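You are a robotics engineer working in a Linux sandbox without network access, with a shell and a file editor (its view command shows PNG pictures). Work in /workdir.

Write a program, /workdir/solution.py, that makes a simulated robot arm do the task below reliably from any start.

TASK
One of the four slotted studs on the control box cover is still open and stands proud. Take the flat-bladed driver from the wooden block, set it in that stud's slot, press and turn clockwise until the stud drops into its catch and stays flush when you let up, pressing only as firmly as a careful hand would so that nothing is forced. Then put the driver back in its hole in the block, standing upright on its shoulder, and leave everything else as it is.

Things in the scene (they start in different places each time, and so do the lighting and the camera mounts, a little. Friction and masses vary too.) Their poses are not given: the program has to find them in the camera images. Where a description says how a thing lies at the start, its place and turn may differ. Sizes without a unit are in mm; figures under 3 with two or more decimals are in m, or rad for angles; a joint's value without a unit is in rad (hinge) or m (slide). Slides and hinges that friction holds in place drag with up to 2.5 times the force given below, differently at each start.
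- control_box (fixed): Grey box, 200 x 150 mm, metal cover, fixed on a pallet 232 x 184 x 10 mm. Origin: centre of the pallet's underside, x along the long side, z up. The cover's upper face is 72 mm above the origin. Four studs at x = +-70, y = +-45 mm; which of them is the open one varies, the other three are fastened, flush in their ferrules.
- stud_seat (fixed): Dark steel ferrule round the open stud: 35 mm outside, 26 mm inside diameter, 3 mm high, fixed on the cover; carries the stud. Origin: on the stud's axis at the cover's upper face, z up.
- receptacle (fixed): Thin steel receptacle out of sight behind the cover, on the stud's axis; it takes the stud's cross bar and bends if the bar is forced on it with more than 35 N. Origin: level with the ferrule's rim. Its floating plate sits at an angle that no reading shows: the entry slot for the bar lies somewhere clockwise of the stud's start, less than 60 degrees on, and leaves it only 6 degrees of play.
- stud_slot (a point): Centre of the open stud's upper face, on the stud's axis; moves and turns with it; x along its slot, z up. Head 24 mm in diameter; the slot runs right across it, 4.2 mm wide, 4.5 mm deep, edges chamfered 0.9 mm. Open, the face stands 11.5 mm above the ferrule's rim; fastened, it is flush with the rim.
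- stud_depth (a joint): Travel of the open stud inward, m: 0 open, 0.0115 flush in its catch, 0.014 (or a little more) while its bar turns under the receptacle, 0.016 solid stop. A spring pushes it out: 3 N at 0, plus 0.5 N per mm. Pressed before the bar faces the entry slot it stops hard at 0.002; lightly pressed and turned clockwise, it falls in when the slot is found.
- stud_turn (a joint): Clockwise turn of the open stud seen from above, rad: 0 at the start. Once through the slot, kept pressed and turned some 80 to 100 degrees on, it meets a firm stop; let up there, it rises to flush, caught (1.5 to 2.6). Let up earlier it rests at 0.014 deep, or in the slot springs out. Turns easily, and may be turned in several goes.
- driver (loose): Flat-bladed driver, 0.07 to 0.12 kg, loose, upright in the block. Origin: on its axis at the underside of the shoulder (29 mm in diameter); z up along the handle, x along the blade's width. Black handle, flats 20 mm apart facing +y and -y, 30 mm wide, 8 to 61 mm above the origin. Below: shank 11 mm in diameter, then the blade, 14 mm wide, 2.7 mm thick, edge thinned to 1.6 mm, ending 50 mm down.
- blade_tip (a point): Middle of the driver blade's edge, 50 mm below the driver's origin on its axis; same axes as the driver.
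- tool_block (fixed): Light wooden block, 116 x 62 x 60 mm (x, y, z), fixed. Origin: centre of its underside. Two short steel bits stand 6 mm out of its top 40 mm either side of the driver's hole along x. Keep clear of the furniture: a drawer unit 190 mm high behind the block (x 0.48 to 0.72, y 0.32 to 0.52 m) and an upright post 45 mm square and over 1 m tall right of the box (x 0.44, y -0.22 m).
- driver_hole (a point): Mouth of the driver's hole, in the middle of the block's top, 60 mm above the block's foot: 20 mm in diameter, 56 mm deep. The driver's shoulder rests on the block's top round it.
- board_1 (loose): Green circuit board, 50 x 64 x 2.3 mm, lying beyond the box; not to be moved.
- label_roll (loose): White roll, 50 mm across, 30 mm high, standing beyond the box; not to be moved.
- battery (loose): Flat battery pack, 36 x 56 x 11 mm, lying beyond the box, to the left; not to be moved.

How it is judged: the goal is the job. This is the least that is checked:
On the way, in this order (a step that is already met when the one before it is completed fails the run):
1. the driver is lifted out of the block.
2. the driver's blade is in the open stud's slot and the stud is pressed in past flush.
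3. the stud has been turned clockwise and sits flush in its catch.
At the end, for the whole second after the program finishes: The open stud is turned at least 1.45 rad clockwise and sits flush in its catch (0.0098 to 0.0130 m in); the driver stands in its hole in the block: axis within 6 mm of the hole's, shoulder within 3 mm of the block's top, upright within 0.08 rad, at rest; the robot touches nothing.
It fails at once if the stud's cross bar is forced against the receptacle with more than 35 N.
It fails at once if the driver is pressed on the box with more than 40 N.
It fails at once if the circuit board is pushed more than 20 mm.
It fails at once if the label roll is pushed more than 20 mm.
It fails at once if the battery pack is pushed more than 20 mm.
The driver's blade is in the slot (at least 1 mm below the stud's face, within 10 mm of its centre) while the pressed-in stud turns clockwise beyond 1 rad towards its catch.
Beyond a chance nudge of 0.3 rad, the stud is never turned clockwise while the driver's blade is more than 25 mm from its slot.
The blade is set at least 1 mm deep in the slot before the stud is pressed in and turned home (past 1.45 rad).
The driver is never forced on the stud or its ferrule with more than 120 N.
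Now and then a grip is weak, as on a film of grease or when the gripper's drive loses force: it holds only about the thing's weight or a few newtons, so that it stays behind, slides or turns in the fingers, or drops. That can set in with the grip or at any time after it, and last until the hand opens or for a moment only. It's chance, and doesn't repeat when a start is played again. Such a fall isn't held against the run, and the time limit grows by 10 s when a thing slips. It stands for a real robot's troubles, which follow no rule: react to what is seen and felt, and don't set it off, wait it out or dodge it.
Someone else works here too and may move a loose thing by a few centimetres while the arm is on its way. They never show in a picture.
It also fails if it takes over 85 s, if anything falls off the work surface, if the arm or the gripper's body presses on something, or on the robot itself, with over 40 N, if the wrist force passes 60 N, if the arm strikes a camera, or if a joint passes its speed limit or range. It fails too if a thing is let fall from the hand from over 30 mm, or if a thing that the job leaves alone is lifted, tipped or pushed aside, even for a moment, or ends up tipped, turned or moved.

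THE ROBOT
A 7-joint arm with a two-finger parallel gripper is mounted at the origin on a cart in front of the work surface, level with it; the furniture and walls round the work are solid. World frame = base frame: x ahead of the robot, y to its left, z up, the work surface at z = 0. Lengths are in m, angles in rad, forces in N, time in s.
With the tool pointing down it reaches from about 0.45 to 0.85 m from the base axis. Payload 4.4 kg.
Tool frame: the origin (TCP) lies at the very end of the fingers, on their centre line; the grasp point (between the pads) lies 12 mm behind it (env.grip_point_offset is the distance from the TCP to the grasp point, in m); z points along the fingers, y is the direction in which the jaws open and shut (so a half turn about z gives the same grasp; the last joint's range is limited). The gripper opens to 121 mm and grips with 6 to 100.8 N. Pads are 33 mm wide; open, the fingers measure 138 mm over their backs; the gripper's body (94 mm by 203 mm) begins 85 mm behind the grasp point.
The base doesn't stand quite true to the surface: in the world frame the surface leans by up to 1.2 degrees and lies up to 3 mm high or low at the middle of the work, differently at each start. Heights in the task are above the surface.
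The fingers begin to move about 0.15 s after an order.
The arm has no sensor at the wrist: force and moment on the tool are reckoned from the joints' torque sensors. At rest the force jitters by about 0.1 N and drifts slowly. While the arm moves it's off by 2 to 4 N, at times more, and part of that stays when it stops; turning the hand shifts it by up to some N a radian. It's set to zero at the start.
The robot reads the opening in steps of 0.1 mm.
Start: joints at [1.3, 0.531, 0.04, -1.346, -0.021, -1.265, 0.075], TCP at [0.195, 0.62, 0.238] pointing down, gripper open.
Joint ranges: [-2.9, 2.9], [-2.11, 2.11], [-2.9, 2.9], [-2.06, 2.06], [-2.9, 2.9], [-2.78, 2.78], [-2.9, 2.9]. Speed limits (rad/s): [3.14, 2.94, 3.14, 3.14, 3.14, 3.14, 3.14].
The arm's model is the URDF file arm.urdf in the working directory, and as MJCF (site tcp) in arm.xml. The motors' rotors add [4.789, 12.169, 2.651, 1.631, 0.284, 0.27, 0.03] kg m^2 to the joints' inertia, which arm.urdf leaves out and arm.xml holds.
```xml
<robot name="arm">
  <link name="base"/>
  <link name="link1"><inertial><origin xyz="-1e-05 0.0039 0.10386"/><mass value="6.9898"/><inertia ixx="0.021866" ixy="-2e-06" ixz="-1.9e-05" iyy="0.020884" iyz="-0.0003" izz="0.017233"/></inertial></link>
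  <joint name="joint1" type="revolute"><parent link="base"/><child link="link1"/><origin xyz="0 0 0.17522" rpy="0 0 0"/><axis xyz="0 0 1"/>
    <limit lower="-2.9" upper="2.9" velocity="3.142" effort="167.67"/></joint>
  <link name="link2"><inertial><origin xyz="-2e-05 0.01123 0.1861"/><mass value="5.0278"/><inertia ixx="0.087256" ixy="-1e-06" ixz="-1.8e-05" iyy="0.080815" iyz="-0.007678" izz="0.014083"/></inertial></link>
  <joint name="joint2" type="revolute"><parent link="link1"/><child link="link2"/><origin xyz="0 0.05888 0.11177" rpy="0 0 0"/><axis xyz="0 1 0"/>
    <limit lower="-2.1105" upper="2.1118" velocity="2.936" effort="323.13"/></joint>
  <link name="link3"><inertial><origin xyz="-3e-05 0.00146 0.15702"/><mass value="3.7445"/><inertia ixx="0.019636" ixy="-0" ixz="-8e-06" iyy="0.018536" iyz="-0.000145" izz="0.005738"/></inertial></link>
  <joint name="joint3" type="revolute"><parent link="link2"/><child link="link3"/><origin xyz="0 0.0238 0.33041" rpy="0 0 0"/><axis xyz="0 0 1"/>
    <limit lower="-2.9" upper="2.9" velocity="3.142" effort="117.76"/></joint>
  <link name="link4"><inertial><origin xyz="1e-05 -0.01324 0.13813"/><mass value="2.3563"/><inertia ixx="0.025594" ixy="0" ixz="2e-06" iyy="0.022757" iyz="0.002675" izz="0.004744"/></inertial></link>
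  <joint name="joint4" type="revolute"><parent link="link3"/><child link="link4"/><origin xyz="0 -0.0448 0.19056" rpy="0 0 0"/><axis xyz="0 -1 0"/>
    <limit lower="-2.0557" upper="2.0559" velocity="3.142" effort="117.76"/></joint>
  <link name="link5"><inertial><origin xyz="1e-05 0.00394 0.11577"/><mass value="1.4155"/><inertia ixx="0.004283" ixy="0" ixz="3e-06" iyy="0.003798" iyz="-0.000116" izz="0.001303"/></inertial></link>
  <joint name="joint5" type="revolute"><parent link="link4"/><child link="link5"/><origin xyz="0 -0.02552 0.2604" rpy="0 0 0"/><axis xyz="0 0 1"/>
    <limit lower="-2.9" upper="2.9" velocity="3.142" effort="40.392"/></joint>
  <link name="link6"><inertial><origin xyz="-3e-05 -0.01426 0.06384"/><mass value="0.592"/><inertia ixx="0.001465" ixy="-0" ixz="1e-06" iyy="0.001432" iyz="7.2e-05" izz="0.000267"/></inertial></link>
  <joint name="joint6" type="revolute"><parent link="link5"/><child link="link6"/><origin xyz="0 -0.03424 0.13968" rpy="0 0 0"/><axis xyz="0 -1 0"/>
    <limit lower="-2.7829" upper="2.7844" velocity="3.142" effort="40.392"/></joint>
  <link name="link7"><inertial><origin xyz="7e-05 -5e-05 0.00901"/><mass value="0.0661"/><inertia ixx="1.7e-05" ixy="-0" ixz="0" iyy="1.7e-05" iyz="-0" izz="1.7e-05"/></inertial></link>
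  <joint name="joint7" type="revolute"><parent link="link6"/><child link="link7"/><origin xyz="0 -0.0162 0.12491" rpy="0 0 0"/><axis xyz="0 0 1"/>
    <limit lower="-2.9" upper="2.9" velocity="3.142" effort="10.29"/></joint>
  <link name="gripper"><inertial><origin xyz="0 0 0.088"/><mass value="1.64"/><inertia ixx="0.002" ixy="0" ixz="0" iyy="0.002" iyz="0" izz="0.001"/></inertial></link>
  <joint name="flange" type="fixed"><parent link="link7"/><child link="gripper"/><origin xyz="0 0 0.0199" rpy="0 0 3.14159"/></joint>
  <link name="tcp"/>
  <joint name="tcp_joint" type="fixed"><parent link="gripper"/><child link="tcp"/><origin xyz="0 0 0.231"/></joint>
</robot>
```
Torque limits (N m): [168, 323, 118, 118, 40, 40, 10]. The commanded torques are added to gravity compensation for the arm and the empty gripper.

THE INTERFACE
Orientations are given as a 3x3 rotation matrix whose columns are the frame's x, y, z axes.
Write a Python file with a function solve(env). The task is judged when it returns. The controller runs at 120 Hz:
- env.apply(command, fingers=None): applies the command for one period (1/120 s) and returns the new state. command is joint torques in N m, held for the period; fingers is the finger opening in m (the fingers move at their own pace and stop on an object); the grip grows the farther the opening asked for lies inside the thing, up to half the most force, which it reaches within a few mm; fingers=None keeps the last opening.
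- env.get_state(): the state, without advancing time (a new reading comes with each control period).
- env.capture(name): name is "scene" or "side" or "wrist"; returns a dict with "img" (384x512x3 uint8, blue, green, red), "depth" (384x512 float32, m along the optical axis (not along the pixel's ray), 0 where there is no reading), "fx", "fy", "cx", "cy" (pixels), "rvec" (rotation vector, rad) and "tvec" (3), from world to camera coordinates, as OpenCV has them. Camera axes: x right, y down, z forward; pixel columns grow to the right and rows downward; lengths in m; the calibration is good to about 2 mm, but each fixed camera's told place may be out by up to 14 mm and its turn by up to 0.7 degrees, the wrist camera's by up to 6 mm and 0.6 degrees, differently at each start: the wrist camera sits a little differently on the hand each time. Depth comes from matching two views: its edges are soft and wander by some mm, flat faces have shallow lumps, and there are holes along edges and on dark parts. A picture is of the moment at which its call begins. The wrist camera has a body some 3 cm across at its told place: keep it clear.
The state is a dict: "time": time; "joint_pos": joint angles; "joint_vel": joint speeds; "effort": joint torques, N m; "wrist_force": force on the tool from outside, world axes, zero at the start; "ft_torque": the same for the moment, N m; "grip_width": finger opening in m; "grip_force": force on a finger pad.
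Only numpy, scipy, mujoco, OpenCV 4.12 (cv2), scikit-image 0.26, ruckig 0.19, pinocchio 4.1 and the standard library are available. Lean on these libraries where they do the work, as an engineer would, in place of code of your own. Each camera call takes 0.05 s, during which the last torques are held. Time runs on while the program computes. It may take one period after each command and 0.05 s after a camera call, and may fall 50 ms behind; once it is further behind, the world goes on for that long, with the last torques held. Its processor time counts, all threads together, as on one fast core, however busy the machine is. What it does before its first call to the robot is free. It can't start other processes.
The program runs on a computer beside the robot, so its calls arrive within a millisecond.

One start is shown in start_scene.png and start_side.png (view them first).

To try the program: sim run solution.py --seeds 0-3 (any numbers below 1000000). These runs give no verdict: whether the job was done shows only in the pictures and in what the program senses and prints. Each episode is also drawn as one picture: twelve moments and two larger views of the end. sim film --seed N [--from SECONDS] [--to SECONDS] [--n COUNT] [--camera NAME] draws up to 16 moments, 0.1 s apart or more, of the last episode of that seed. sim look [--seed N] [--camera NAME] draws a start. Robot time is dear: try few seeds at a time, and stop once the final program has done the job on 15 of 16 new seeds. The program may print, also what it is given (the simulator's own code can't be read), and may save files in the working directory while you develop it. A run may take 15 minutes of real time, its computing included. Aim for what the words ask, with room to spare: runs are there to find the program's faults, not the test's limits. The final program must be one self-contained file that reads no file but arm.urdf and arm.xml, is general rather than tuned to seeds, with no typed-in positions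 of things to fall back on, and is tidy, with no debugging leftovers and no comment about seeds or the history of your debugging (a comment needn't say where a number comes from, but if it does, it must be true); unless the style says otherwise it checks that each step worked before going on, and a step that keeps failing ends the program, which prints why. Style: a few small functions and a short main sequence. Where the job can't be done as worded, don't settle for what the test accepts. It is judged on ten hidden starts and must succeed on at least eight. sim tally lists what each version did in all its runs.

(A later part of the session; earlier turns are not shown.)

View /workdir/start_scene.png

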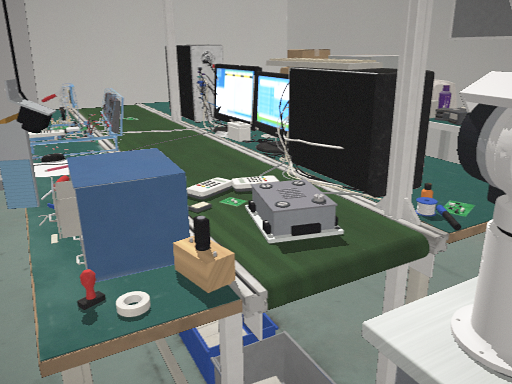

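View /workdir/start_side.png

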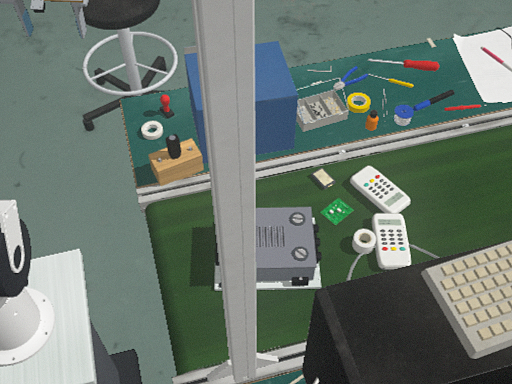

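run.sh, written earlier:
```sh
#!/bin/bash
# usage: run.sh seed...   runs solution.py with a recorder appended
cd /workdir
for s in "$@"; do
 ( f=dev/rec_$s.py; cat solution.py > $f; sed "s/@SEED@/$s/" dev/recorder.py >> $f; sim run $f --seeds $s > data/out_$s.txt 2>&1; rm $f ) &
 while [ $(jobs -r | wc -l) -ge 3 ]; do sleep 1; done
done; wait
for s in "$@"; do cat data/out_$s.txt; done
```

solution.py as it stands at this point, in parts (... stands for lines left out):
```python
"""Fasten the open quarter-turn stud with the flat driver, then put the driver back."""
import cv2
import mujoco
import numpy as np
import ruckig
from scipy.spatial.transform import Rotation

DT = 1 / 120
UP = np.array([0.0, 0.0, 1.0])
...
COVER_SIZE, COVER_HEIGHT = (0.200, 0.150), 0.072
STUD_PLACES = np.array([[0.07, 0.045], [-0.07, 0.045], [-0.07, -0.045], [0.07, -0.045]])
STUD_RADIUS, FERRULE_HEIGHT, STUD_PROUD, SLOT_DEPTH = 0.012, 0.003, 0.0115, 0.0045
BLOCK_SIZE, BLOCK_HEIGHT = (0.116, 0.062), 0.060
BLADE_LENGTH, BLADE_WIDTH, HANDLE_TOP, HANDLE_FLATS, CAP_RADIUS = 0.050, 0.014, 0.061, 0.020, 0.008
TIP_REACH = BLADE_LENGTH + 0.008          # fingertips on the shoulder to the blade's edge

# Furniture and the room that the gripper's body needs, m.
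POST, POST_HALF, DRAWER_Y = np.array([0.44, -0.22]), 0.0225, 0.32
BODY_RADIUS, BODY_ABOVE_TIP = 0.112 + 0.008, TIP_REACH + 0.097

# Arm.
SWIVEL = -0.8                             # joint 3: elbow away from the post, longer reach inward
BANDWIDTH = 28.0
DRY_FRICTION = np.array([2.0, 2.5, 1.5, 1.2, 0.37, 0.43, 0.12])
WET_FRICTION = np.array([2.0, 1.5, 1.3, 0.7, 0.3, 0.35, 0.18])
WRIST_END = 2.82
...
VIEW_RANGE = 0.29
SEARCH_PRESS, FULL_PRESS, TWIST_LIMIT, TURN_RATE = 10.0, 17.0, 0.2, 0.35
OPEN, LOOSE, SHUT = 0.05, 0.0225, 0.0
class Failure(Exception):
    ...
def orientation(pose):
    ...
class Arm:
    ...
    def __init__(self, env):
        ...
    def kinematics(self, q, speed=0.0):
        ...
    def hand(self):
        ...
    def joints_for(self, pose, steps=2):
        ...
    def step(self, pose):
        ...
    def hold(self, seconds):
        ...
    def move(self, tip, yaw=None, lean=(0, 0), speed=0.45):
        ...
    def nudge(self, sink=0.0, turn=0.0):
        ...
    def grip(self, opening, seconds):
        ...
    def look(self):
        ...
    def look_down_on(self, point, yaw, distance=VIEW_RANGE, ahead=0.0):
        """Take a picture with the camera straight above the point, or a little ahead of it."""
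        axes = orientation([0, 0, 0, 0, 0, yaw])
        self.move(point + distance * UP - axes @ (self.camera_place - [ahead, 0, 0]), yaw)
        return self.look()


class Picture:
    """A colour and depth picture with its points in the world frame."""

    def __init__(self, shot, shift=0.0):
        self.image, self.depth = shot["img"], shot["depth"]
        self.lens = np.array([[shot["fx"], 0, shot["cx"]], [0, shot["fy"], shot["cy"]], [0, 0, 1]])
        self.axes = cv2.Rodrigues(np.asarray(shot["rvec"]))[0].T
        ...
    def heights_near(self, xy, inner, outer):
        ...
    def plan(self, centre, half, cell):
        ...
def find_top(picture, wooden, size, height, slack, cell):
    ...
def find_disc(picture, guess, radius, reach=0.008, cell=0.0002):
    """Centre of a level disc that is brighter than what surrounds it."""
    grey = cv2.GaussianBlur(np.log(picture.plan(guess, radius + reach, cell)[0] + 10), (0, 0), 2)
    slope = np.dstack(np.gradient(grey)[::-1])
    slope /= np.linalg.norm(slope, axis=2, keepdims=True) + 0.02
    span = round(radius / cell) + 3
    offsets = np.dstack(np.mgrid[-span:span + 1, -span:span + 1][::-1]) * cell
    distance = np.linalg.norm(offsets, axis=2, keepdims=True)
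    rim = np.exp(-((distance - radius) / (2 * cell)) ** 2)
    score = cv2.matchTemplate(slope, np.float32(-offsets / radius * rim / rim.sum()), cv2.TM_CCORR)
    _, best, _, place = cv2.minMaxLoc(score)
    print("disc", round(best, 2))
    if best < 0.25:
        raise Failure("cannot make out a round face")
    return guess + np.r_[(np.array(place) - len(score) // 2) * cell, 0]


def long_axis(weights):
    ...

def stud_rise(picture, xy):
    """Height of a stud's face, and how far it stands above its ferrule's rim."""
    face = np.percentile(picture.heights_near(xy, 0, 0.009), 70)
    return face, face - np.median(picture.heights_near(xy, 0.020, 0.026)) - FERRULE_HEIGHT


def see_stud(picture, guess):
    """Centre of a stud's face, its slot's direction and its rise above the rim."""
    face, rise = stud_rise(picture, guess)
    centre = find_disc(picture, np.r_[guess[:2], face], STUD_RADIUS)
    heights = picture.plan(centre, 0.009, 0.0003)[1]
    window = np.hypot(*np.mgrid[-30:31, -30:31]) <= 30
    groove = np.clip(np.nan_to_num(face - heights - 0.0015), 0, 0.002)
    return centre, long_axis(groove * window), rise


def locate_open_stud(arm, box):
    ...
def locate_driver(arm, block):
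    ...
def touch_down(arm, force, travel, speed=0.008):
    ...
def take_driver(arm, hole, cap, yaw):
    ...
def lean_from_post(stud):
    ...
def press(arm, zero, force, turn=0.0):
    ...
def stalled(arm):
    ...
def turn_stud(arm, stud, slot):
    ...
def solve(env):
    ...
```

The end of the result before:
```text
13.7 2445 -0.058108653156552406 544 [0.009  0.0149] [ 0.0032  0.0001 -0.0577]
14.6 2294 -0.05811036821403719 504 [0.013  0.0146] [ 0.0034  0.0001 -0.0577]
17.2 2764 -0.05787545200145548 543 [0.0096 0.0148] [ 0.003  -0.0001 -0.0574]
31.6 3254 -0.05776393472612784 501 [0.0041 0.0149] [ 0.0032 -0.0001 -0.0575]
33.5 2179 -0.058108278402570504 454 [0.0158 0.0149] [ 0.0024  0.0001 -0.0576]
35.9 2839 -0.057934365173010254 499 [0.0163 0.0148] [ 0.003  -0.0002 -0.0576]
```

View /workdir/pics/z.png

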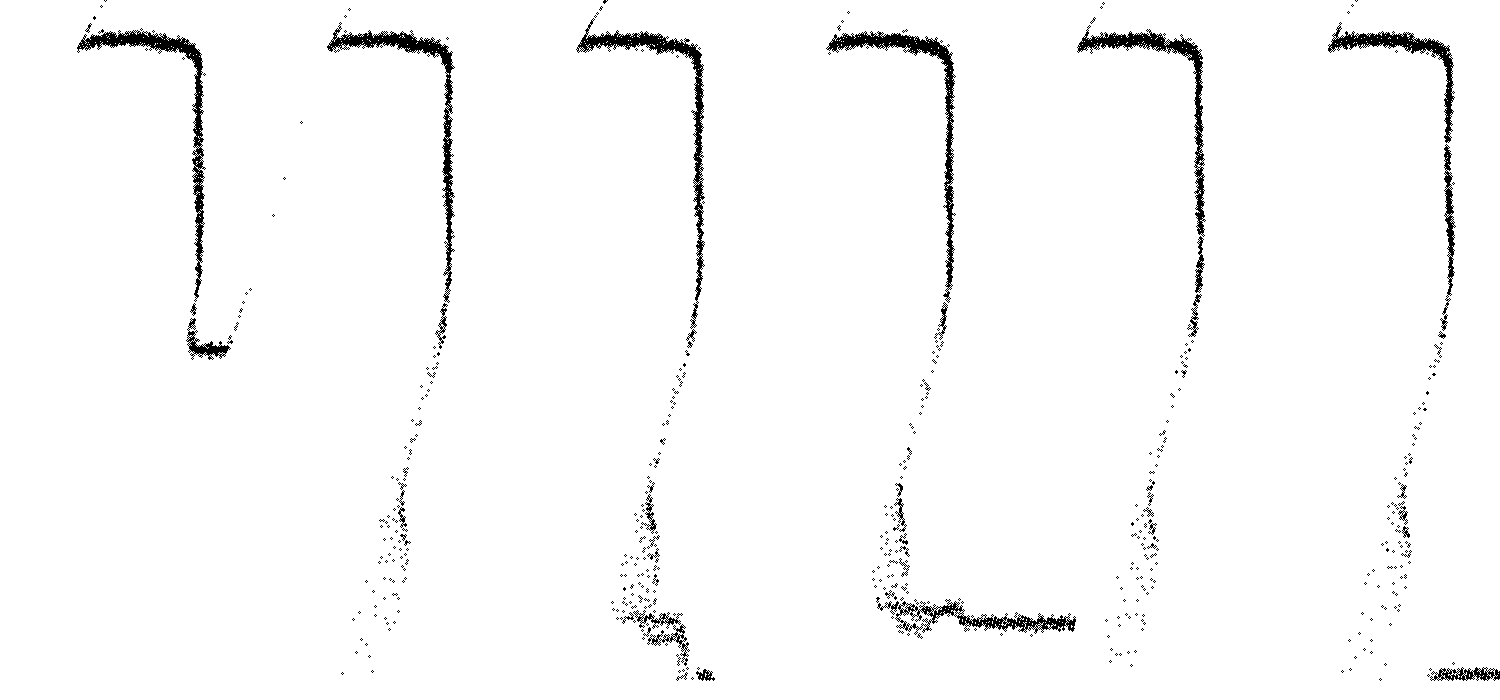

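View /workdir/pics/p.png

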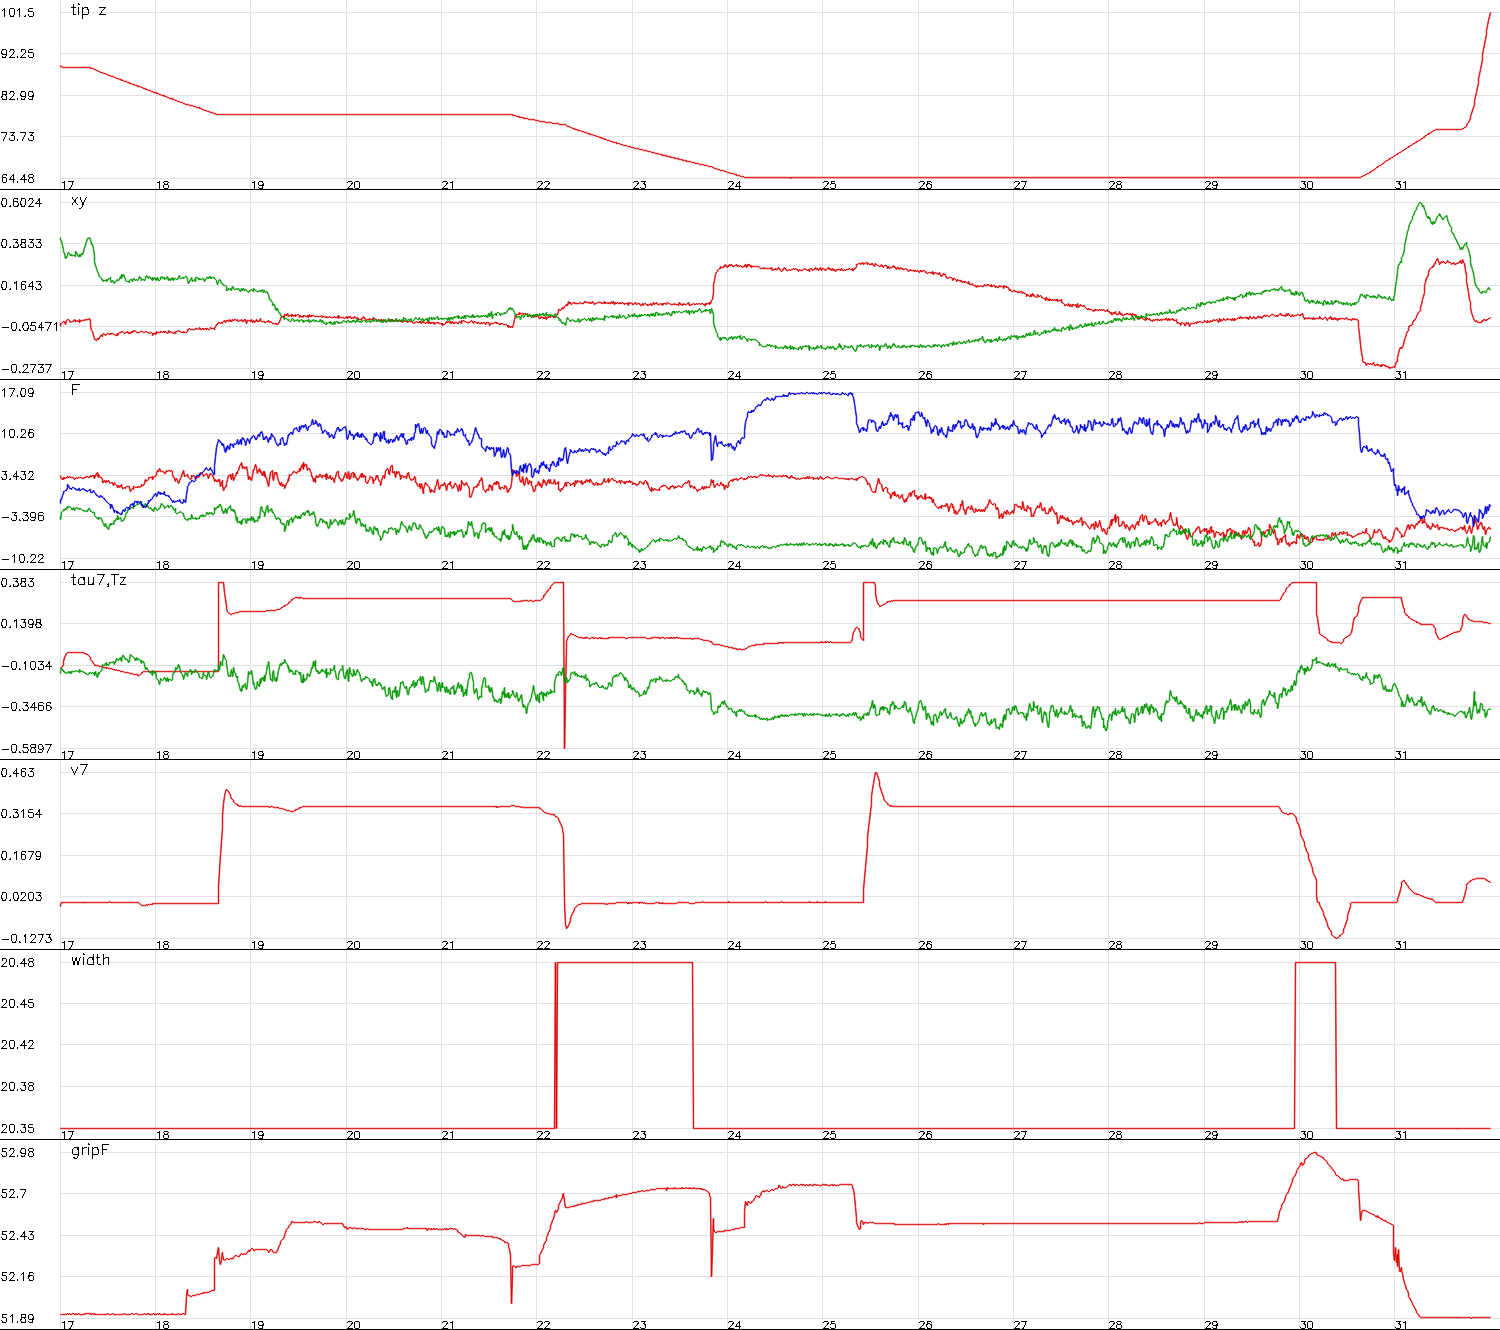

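```bash
cd /workdir; cp solution.py dev/v1.py; python3 - <<'E'
s=open('solution.py').read()
head=s[:s.index('# Work.')].replace("BODY_RADIUS, BODY_ABOVE_TIP = 0.112 + 0.008","BODY_RADIUS, BODY_ABOVE_TIP = 0.112 + 0.012").replace("import cv2\n","from dataclasses import dataclass\n\nimport cv2\n")
vision=s[s.index('class Picture'):s.index('def see_stud')].replace('    print("disc", round(best, 2))\n','').replace("best < 0.25","best < 0.4")
work='''# Work.
VIEW_RANGE, HOVER, TRIES = 0.29, 0.04, 3
SEARCH_PRESS, FULL_PRESS = 11.0, 15.0     # N
MOST_TWIST, STOP_TWIST = 0.3, 0.12        # N m: at any time, and above the running drag at the stop
OPEN, LOOSE, SHUT = 0.05, 0.0225, 0.0


class Failure(Exception):
    """A step did not work."""


class Dropped(Failure):
    """The driver has left the fingers."""


@dataclass
class Stud:
    """The open stud: centre of its face when fully out, its slot's yaw, and how far in it is."""
    top: np.ndarray
    slot: float
    depth: float = 0.0


def orientation(pose):
    """Orientation of a pose (x, y, z, lean about x, lean about y, yaw, swivel)."""
    c, s = np.cos(pose[5]), np.sin(pose[5])
    down = np.array([[c, s, 0], [s, -c, 0], [0, 0, -1]])
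    return Rotation.from_rotvec([pose[3], pose[4], 0]).as_matrix() @ down


class Arm:
    """Computed-torque control of the point where the held driver's tip is."""

    def __init__(self, env):
        self.env, self.state = env, env.get_state()
        self.model = mujoco.MjModel.from_xml_path("arm.xml")
        self.model.opt.gravity[:] = 0
        self.data = mujoco.MjData(self.model)
        self.seated_tip = self.model.site_pos[0] + [0, 0, TIP_REACH]
        self.q, self.speed, self.integral = self.state["joint_pos"].copy(), np.zeros(7), np.zeros(7)
        self.pose = np.zeros(7)
        self.set_tip()
        self.reading = self.zero = self.twist = 0.0
        self.fingers = self.twist_limit = self.seated_handle = None
        tip, axes = self.tip()
        self.camera_place = axes.T @ (Picture(env.capture("wrist")).origin - tip)
        self.camera_error = np.zeros(3)

    def kinematics(self, q, speed=0.0):
        self.data.qpos[:], self.data.qvel[:] = q, speed
        mujoco.mj_forward(self.model, self.data)
        return self.data.site_xpos[0].copy(), self.data.site_xmat[0].reshape(3, 3).copy()

    def tip(self):
        return self.kinematics(self.state["joint_pos"])

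    def set_tip(self, shift=0.0, slide=0.0, tilt=0.0):
        """Move the controlled point with the driver when that is not seated in the fingers."""
        self.model.site_pos[0] = self.seated_tip + [shift, 0, slide]
        self.model.site_quat[0] = [np.cos(tilt / 2), 0, np.sin(tilt / 2), 0]
        self.model.site_sameframe[0] = 0
        tip, axes = self.kinematics(self.q)
        lean = Rotation.align_vectors(axes[:, 2], -UP)[0]
        x, y, _ = lean.inv().apply(axes[:, 0])
        self.pose = np.r_[tip, lean.as_rotvec()[:2], np.unwrap([self.pose[5], np.arctan2(y, x)])[1], self.q[2]]

    def joints_for(self, pose, steps=2):
        q, free, jacobian = self.q.copy(), [0, 1, 3, 4, 5, 6], np.zeros((6, 7))
        q[2], wanted = pose[6], orientation(pose)
        for _ in range(steps):
            tip, axes = self.kinematics(q)
            mujoco.mj_jacSite(self.model, self.data, jacobian[:3], jacobian[3:], 0)
            error = np.r_[pose[:3] - tip, Rotation.from_matrix(wanted @ axes.T).as_rotvec()]
            q[free] += np.linalg.solve(jacobian[:, free], error)
        return q

    def step(self, pose):
        """Follow the pose for one period. A twist limit marks contact: nothing winds up or is re-zeroed."""
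        q = self.joints_for(pose)
        if np.any(np.abs(q) > self.model.jnt_range[:, 1] - 0.01):
            raise Failure("the hand's goal is out of reach")
        speed, error = (q - self.q) / DT, self.q - self.state["joint_pos"]
        wanted = (np.clip((speed - self.speed) / DT, -8, 8) + BANDWIDTH ** 2 * (error + self.integral)
                  + 1.6 * BANDWIDTH * ((speed + self.speed) / 2 - self.state["joint_vel"]))
        self.kinematics(self.state["joint_pos"], self.state["joint_vel"])
        torque = np.zeros(7)
        mujoco.mj_mulM(self.model, self.data, torque, wanted)
        if self.twist_limit is None:
            self.integral += 4 * error * DT
            self.zero += (self.reading - self.zero) * DT / 0.7
        else:
            self.twist = torque[6] = np.clip(torque[6], -self.twist_limit, self.twist_limit)
        torque += self.data.qfrc_bias + DRY_FRICTION * np.tanh(speed / 0.01) + WET_FRICTION * speed
        self.pose, self.q, self.speed = np.array(pose), q, speed
        self.state = self.env.apply(torque, self.fingers)
        self.reading += 0.25 * (self.state["wrist_force"][2] - self.reading)

    def hold(self, seconds):
        for _ in range(round(seconds / DT)):
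            self.step(self.pose)

    def move(self, tip, yaw=None, lean=(0, 0), speed=0.45):
        """Go in a straight line and stop."""
        goal = ruckig.InputParameter(7)
        goal.synchronization = ruckig.Synchronization.Phase
        goal.current_position = self.pose
        goal.target_position = np.r_[tip, lean, self.pose[5] if yaw is None else yaw, SWIVEL]
        goal.max_velocity = [speed] * 3 + [0.6, 0.6, 1.8, 1.0]
        goal.max_acceleration = [1.2] * 3 + [2.0, 2.0, 6.0, 3.0]
        goal.max_jerk = [8.0] * 3 + [15.0, 15.0, 40.0, 20.0]
        path = ruckig.Trajectory(7)
        ruckig.Ruckig(7).calculate(goal, path)
        for time in np.arange(DT, path.duration + DT, DT):
            self.step(np.array(path.at_time(min(time, path.duration))[0]))

    def rise(self, height, speed=0.45):
        self.move(self.pose[:3] + height * UP, lean=self.pose[3:5], speed=speed)

    def press(self, force, turn=0.0):
        """One period of pressing down, turning clockwise while the press holds; gives the force lacking."""
        self.twist_limit = self.twist_limit or MOST_TWIST
        lacking = force - (self.reading - self.zero)
        sink = np.clip(0.0012 * lacking, -0.012, 0.012)
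        self.step(self.pose - DT * np.array([0, 0, sink, 0, 0, turn * np.clip(2.2 - lacking / 2.5, 0, 1), 0]))
        return lacking

    def touch_down(self, force, travel):
        """Sink until this force holds; tells whether it did within the travel."""
        floor, held = self.pose[2] - travel, 0
        while held < 15 and self.pose[2] > floor:
            held = held + 1 if self.press(force) < 2.0 else 0
        return held > 0

    def wrist_lag(self):
        return self.q[6] - self.state["joint_pos"][6]

    def grip(self, opening, seconds=0.4):
        self.fingers = opening
        self.hold(seconds)

    def look(self, settle=0.15):
        self.hold(settle)
        picture = Picture(self.env.capture("wrist"), self.tip()[1] @ self.camera_error)
        self.state = self.env.get_state()
        return picture

    def look_down_on(self, point, yaw, distance=VIEW_RANGE, ahead=0.0):
        """Take a picture with the camera straight above the point, or a little ahead of it."""
        axes = orientation([0, 0, 0, 0, 0, yaw])
        self.move(point + distance * UP - axes @ (self.camera_place - [ahead, 0, 0]), yaw)
        return self.look()


'''
task='''def see_stud(arm, top, yaw):
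    """Look straight down on the stud."""
    picture = arm.look_down_on(top, yaw)
    face, rise = stud_rise(picture, top)
    centre = find_disc(picture, np.r_[top[:2], face], STUD_RADIUS)
    groove = np.clip(np.nan_to_num(face - picture.plan(centre, 0.009, 0.0003)[1] - 0.0015), 0, 0.002)
    window = np.hypot(*np.mgrid[-30:31, -30:31]) <= 30
    depth = STUD_PROUD - rise
    print("DBG stud", centre, long_axis(groove * window), depth)
    return Stud(centre + depth * UP, long_axis(groove * window), depth)


def find_open_stud(arm, box):
    """Pick the proud stud. Seeing it at two yaws also gives the wrist camera's offset on the hand."""
    picture = arm.look_down_on(box, -np.pi / 2, distance=0.40, ahead=0.06)
    box, yaw = find_top(picture, False, COVER_SIZE, COVER_HEIGHT, 0.02, 0.004)
    places = box[:2] + STUD_PLACES @ Rotation.from_euler("z", yaw).as_matrix()[:2, :2].T
    faces, rises = np.transpose([stud_rise(picture, place) for place in places])
    print("DBG box", box, yaw, rises)
    if rises.max() < STUD_PROUD / 2:
        raise Failure("no stud stands proud")
    guess, views, rows = np.r_[places[rises.argmax()], faces[rises.argmax()]], [], []
    for yaw in (-2.4, -1.0):
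        views.append(see_stud(arm, guess, yaw))
        rows.append(np.c_[np.eye(2), -arm.tip()[1][:2, :2]])
    solution = np.linalg.solve(np.vstack(rows), np.ravel([view.top[:2] for view in views]))
    print("DBG calib", solution)
    arm.camera_error[:2] += solution[2:]
    height = np.mean([view.top[2] - view.depth for view in views])
    return Stud(np.r_[solution[:2], height], np.angle(sum(np.exp(2j * view.slot) for view in views)) / 2)


def see_driver(arm, block):
    """Mouth of the hole, and the top and yaw of the handle standing in it."""
    picture = arm.look_down_on(block + HANDLE_TOP * UP, np.pi / 2)
    hole, _ = find_top(picture, True, BLOCK_SIZE, BLOCK_HEIGHT, 0.02, 0.002)
    height = np.median(picture.heights_near(hole, 0, 0.007))
    if abs(height - hole[2] - HANDLE_TOP) > 0.004:
        raise Failure("the driver is not standing in the block")
    cap = find_disc(picture, np.r_[hole[:2], height], CAP_RADIUS)
    handle = np.uint8(picture.plan(cap, 0.024, 0.0005)[1] > height - 0.012)
    yaw = long_axis(cv2.morphologyEx(handle, cv2.MORPH_CLOSE, np.ones((9, 9))))
    print("DBG hole", hole, cap - hole, yaw)
    return hole, cap, yaw


def see_handle(arm):
    """Shift, slide and tilt of the driver in the hand, from the handle's top and the edge facing the camera."""
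    points = arm.look(0.05).points[150:330, 190:310].reshape(-1, 3)
    tip, _ = arm.tip()
    points = (points - arm.data.body("gripper").xpos) @ arm.data.body("gripper").xmat.reshape(3, 3)
    x, y, z = (points - arm.seated_tip).T
    between = (np.abs(y) < 0.005) & (np.abs(x) < 0.04) & (z < -0.02)
    if arm.state["grip_width"] < 0.8 * HANDLE_FLATS or between.sum() < 300:
        raise Dropped("the driver is not in the hand")
    top = np.percentile(z[between], 15)
    edge = between & (z > top + 0.012) & (z < top + 0.042)
    tilt, shift = np.polyfit(z[edge] - top - BLADE_LENGTH - HANDLE_TOP, x[edge], 1)
    return np.array([shift, top, np.arctan(tilt)])


def grip_is_weak(arm):
    return arm.state["grip_force"] < 25 or arm.state["grip_width"] > HANDLE_FLATS + 0.0015


def has_slipped(arm):
    """Check the driver in the hand, and allow for how it has moved."""
    moved = see_handle(arm) - arm.seated_handle
    slipped = np.any(np.abs(moved) > [0.002, 0.0015, 0.04])
    print("DBG held", round(arm.state["time"], 1), moved, arm.state["grip_force"], "SLIP" * int(slipped))
    arm.set_tip(*moved * slipped)
    return slipped or grip_is_weak(arm)


def seat_and_grip(arm, travel):
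    """Slide the loose fingers down the handle onto its shoulder and close them."""
    arm.set_tip()
    if not arm.touch_down(8.0, travel):
        raise Failure("the fingers did not find the driver's shoulder")
    arm.grip(SHUT)
    if abs(arm.state["grip_width"] - HANDLE_FLATS) > 0.002:
        raise Failure("the fingers did not close on the handle's flats")


def regrip(arm):
    """Renew the grip on the driver while it stands in the hole or in the slot."""
    print(f"the grip gave way at {arm.state['time']:.1f} s; gripping again")
    arm.grip(LOOSE + 0.003, 0.5)
    arm.grip(LOOSE, 0.2)
    seat_and_grip(arm, HANDLE_TOP)


def lift_off(arm, height):
    """Raise the driver a little from where it stands, and make sure that it came along."""
    for _ in range(TRIES):
        arm.rise(height, 0.1)
        if not has_slipped(arm):
            arm.twist_limit = None
            return
        arm.touch_down(8.0, height + 0.01)
        regrip(arm)
    raise Failure("the driver keeps slipping from the fingers")


def take_driver(arm, hole, cap, yaw):
    """Grip the driver and lift it out; gives the height at which the block's top was felt."""
    arm.fingers = OPEN
    arm.move(cap + (0.025 - TIP_REACH) * UP, yaw)
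    arm.rise(-0.041)
    arm.grip(LOOSE, 0.5)
    arm.move(arm.pose[:3], 0.0)           # square to the drawer unit, so that the gripper's body clears it
    arm.move(np.r_[cap[:2], hole[2] - BLADE_LENGTH + 0.009])
    seat_and_grip(arm, 0.02)
    height = arm.tip()[0][2] + BLADE_LENGTH
    arm.seated_handle = see_handle(arm)
    print("DBG seated", height - hole[2], arm.seated_handle)
    lift_off(arm, 0.025)
    arm.rise(BLADE_LENGTH + HOVER - 0.025)
    return height


def beside_drawer(hole):
    """Point over the belt, clear of the drawer unit, on the way between the block and the box."""
    return np.array([hole[0] + 0.04, DRAWER_Y - 0.08, hole[2] + HOVER + 0.02])


def lean_from_post(xy):
    """Tilt of the driver that lets the gripper's body swing past the post."""
    away = xy - np.clip(xy, POST - POST_HALF, POST + POST_HALF)
    gap = np.linalg.norm(away)
    return np.array([-away[1], away[0]]) / gap * max(0, BODY_RADIUS - gap) / BODY_ABOVE_TIP


def pressed_depth(arm, stud):
    """How far in the stud is, given that the blade's lower corner is on the slot's floor."""
    tip, axes = arm.tip()
    return stud.top[2] - SLOT_DEPTH - tip[2] + abs(axes[2, 0]) * BLADE_WIDTH / 2


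def set_blade(arm, stud):
    """Lower the blade into the slot, the way round that leaves the wrist most room to turn."""
    face, lean = stud.top - stud.depth * UP, lean_from_post(stud.top[:2])
    most_yaw = arm.pose[5] + arm.joints_for(np.r_[face, lean, arm.pose[5], SWIVEL], 8)[6] + WRIST_END
    yaw = stud.slot + np.pi * np.floor((most_yaw - stud.slot) / np.pi)
    arm.move(stud.top + HOVER * UP, yaw, lean)
    slipped = has_slipped(arm)
    arm.move(face + 0.003 * UP, yaw, lean)
    touched = arm.touch_down(8.0, 0.014)
    print("DBG contact", arm.state["time"], pressed_depth(arm, stud), lean, arm.q[6], arm.zero)
    if not touched or pressed_depth(arm, stud) < stud.depth - 0.0012:
        raise Failure("the blade missed the slot")
    if slipped:
        regrip(arm)


def turn_until(arm, done, force, rate, angle):
    """Press and turn until done, stalled, or the angle or the wrist's range is used up; gives the drag."""
    end, deadline, twists = arm.pose[5] - angle, arm.state["time"] + angle / rate + 3, [0.0]
    while not done() and arm.pose[5] > end and arm.q[6] < WRIST_END and arm.wrist_lag() < 0.04:
        if arm.state["time"] > deadline:
            raise Failure("the stud does not turn")
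        if grip_is_weak(arm):
            regrip(arm)
        arm.press(force, rate)
        twists.append(arm.twist)
    print("DBG turned", round(arm.state["time"], 1), angle - (arm.pose[5] - end), np.median(twists), max(twists), arm.wrist_lag())
    return np.median(twists)


def ease_twist(arm):
    arm.move(arm.pose[:3], arm.pose[5] + max(0, arm.wrist_lag()) + 0.02, arm.pose[3:5])


def turn_home(arm, stud):
    """Find the entry slot, press the bar through, turn to the stop and let up."""
    turn_until(arm, lambda: pressed_depth(arm, stud) > 0.005, SEARCH_PRESS, 0.35, 1.6)
    ease_twist(arm)
    arm.touch_down(FULL_PRESS + 2, 0.018)
    print("DBG in", arm.state["time"], pressed_depth(arm, stud))
    if pressed_depth(arm, stud) < 0.0135:
        raise Failure("the stud does not go in")
    drag = turn_until(arm, lambda: False, FULL_PRESS, 0.45, 1.0)
    arm.twist_limit = min(MOST_TWIST, drag + STOP_TWIST)
    turn_until(arm, lambda: False, FULL_PRESS, 0.45, 1.3)
    ease_twist(arm)
    bottom = pressed_depth(arm, stud)
    arm.rise(0.006, 0.02)
    arm.touch_down(5.0, 0.007)
    print("DBG let up", arm.state["time"], bottom, pressed_depth(arm, stud))
    if abs(pressed_depth(arm, stud) - STUD_PROUD) > 0.0014:
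        raise Failure("the stud did not settle flush in its catch")


def fasten(arm, stud):
    for _ in range(TRIES):
        try:
            set_blade(arm, stud)
            turn_home(arm, stud)
            lift_off(arm, 0.012)
            arm.move(stud.top + 0.025 * UP, lean=arm.pose[3:5])
            return
        except Dropped:
            raise
        except Failure as why:
            print(why)
            lift_off(arm, max(0.0, stud.top[2] + 0.002 - arm.pose[2]))
            arm.move(stud.top + 0.025 * UP, lean=arm.pose[3:5])
            seen = see_stud(arm, stud.top, -1.5)
            stud.slot, stud.depth = seen.slot, seen.depth
    raise Failure("the stud could not be fastened")


def put_back(arm, hole):
    """Stand the driver on its shoulder in the hole and let go."""
    arm.move(hole + HOVER * UP, 0.0)
    has_slipped(arm)
    arm.move(hole + 0.003 * UP)
    if arm.touch_down(9.0, 0.009):
        raise Failure("the blade missed the hole")
    arm.move(hole + (0.003 - BLADE_LENGTH) * UP, speed=0.08)
    arm.touch_down(6.0, 0.008)
    print("DBG put", arm.tip()[0] - hole)
    if abs(arm.tip()[0][2] + BLADE_LENGTH - hole[2]) > 0.003:
        raise Failure("the driver's shoulder is not on the block")
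    arm.rise(0.0008)
    arm.grip(LOOSE + 0.003)
    arm.rise(0.005)
    arm.grip(OPEN, 0.3)
    arm.twist_limit = None
    arm.set_tip()
    arm.rise(0.09)


def solve(env):
    arm = Arm(env)
    scene = Picture(env.capture("scene"))
    box = find_top(scene, False, COVER_SIZE, COVER_HEIGHT, 0.025, 0.007)[0]
    block = find_top(scene, True, BLOCK_SIZE, BLOCK_HEIGHT, 0.025, 0.007)[0]
    box[2], block[2] = COVER_HEIGHT, BLOCK_HEIGHT
    stud = find_open_stud(arm, box)
    hole, cap, yaw = see_driver(arm, block)
    error = take_driver(arm, hole, cap, yaw) - hole[2]
    hole[2] += error
    stud.top[2] += error
    arm.camera_error[2] -= error
    arm.seated_handle[1] -= error
    arm.move(beside_drawer(hole))
    fasten(arm, stud)
    arm.move(beside_drawer(hole), 0.0)
    put_back(arm, hole)
    see_driver(arm, block)
    see_stud(arm, stud.top, -1.0)
'''
open('solution.py','w').write(head+work+vision+task)
E
dev/run.sh 3 10 15
```

```text
seed 3: ran (40.73 s, 0.12 s of it while the program computed)
  peaks (forces smoothed over 0.04 s; joint_speed as a share of its limit): {'wrist_N': 14.06, 'joint_speed': 0.59}
  printed:
    DBG box [ 0.5335 -0.0636  0.0715] 0.030728083208957663 [-0.0021 -0.0011 -0.001   0.0107]
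    DBG stud [ 0.5995 -0.1084  0.0866] -0.42638696850710867 0.0004939819
    DBG stud [ 0.5999 -0.1096  0.0867] -0.41763498193184034 0.00036434922
    DBG calib [ 0.6004 -0.1088 -0.0004 -0.0009]
    DBG hole [0.402  0.3055 0.0588] [-0.0006  0.0004  0.0621] -0.3984038479385581
    DBG seated -0.005185278413724223 [ 0.0175 -0.1172  0.0232]
    DBG held 13.5 [0.     0.0001 0.0002] 55.84030671405344 
    DBG held 16.2 [ 0.0008 -0.0001  0.0074] 55.84198675789594 
    DBG contact 18.3583 0.0018809553923169616 [-0.  0.] -0.17132906601693554 -2.81774232489771
    DBG turned 20.6 0.6591715711756092 0.10883289552964065 0.3 0.0006111983093405327
    DBG in 22.3667 0.016137782421404106
    DBG turned 24.6 1.0012499999999824 0.10275726110521434 0.3 0.004084134901312986
    DBG turned 26.5 0.8700000000000332 0.1033832746569911 0.22275726110521432 0.04004509245396948
    DBG let up 27.425 0.01612619378828245 0.01097747575336868
    DBG held 27.9 [ 0.     -0.0001  0.0008] 57.93755118011252 
    DBG held 31.2 [ 0.0002 -0.0001  0.0027] 57.93777508244504 
    DBG put [-0.0001  0.0002 -0.0499]
    DBG hole [0.4021 0.3057 0.0536] [ 0.     -0.0006  0.0621] -0.03006247227099518
    DBG stud [ 0.6004 -0.1086  0.0703] 0.6034920940856736 0.011298798
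seed 3 drawn, picture: /workdir/pics/film_23_3.png
1 run
seed 10: ran (39.64 s, 0.14 s of it while the program computed)
  peaks (forces smoothed over 0.04 s; joint_speed as a share of its limit): {'wrist_N': 15.37, 'joint_speed': 0.6}
  printed:
    DBG box [ 0.5036 -0.0424  0.0723] 3.08176553864949 [-0.0007  0.0108 -0.0021 -0.0003]
    DBG stud [ 0.5674 -0.0977  0.0846] 0.3888805034163558 0.0007680366
    DBG stud [ 0.5642 -0.0931  0.0846] 0.4782260881547252 0.0005240897
    DBG calib [ 0.5631 -0.0973  0.0029  0.0032]
    DBG hole [0.3951 0.3209 0.0642] [ 0.0022 -0.0004  0.0617] -0.4124305337136694
    DBG seated -0.00020960991299466547 [ 0.0126 -0.1118 -0.0213]
    DBG held 13.1 [-0.0008  0.     -0.0062] 51.699186231030176 
    DBG held 15.8 [-0.0002 -0.0002 -0.0016] 51.70027304608439 
    DBG contact 17.8917 0.0014800068904675025 [-0.  0.] -1.0259603332358915 -1.0546692044140347
    DBG turned 19.8 0.5142859997513194 0.08397437424869324 0.3 0.003185870020548931
    DBG in 21.5833 0.015740995055009727
    DBG turned 23.8 1.0012500000000015 0.0809934173652246 0.3 0.0030693529071341152
    DBG turned 25.8 0.8737499999999812 0.08185230753595692 0.20099341736522458 0.04212939077979283
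    DBG let up 26.6583 0.015661988617391008 0.01024803514304914
    DBG held 27.1 [ 0.0005 -0.0002  0.0022] 54.78651037109813 
    DBG held 29.9 [ 0.0007 -0.0002  0.0047] 54.78606401492499 
    DBG put [-0.0001  0.0002 -0.0499]
    DBG hole [0.3948 0.3209 0.064 ] [ 0.0002 -0.0002  0.062 ] 0.03943165094718989
    DBG stud [ 0.5629 -0.0973  0.0735] -1.5661425171201857 0.011445232
seed 10 drawn, picture: /workdir/pics/film_22_10.png
1 run
seed 15: stopped at 46.19 s: the program stopped with an error, or used up its computing time (46.19 s)
  peaks (forces smoothed over 0.04 s; joint_speed as a share of its limit): {'wrist_N': 15.58, 'joint_speed': 0.66}
  printed:
    Traceback (most recent call last):
      File "/workdir/dev/rec_15.py", line 532, in solve
        try: _solve(Rec())
             ~~~~~~^^^^^^^
      File "/workdir/dev/rec_15.py", line 514, in solve
        fasten(arm, stud)
        ~~~~~~^^^^^^^^^^^
      File "/workdir/dev/rec_15.py", line 476, in fasten
        raise Failure("the stud could not be fastened")
    program.Failure: the stud could not be fastened
    DBG box [ 0.5711 -0.0053  0.0718] 2.6228909651829593 [ 0.246  -0.0006 -0.0006 -0.0005]
    DBG stud [ 0.4834 -0.0143  0.0845] -0.7346835594118201 0.0011033723
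    DBG stud [ 0.4812 -0.0073  0.0839] -0.6772609193504906 0.0014407048
    DBG calib [ 0.4781 -0.0121  0.0024  0.0052]
    DBG hole [0.3949 0.3189 0.0634] [-0.0002 -0.0012  0.0621] -0.28388386146438416
    DBG seated -0.004837401864912369 [ 0.0191 -0.118  -0.0001]
    DBG held 13.4 [0.     0.0001 0.0004] 50.76309184157253 
    DBG held 15.9 [-0.0013 -0.0002 -0.0147] 50.76310352131259 
    DBG contact 17.8 0.0012837790368531161 [-0.  0.] 0.2587530359271397 0.7777534497766692
    DBG turned 19.9 0.5826923467561755 0.0947729048544407 0.3 0.0032371363729674085
    DBG in 21.525 0.015481149993813937
    DBG turned 23.8 1.0012499999999949 0.0851873848622991 0.3 0.0030055610385442133
    DBG turned 25.7 0.8737500000000329 0.08531559158860433 0.2051873848622991 0.04162841624002711
    DBG let up 26.5917 0.015483522589413113 0.010062034749833795
    the stud did not settle flush in its catch
    DBG held 27.1 [-0.0003 -0.0001 -0.0048] 54.00316638100776 
    DBG stud [ 0.4775 -0.0143  0.069 ] 0.3442275487457468 0.011515148
    DBG held 30.7 [-0.0008 -0.0002 -0.0104] 54.003143164663925 
    DBG contact 32.3417 0.010727694162809989 [-0.  0.] -0.8096196358002309 0.8980984999922595
    DBG turned 32.3 0.0 0.0 0.0 -0.0010933355083773133
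    DBG in 33.4833 0.015506954875230355
    DBG turned 34.4 0.40124999999999944 0.14332718937932656 0.3 0.04152450019370707
    DBG turned 34.4 0.0 0.0 0.0 0.04152450019370707
    DBG let up 35.275 0.015386753381500189 0.00967396634703646
    the stud did not settle flush in its catch
    DBG held 35.8 [-0.0002 -0.0002 -0.0028] 53.77828208282153 
    DBG stud [ 0.4775 -0.0143  0.0691] 0.3415202695740629 0.011401728
    DBG held 39.3 [-0.0005 -0.0002 -0.006 ] 53.777600656685536 
    DBG contact 40.8167 0.010748797245726093 [-0.  0.] -0.8068173480290379 1.4695283391443394
    DBG turned 40.8 0.0 0.0 0.0 -0.0007390840711291036
    DBG in 41.925 0.015511311298782486
    DBG turned 42.8 0.4087499999999995 0.14394557876484376 0.3 0.04176570671729407
    DBG turned 42.8 2.220446049250313e-16 0.0 0.0 0.04176570671729407
    DBG let up 43.7333 0.015350790517544854 0.009625262670177525
    the stud did not settle flush in its catch
    DBG held 44.2 [-0.0011 -0.0003 -0.0133] 53.77811839385686 
    DBG stud [ 0.4775 -0.0143  0.069 ] 0.328912426999488 0.011535898
seed 15 drawn, picture: /workdir/pics/film_24_15.png
1 run
```

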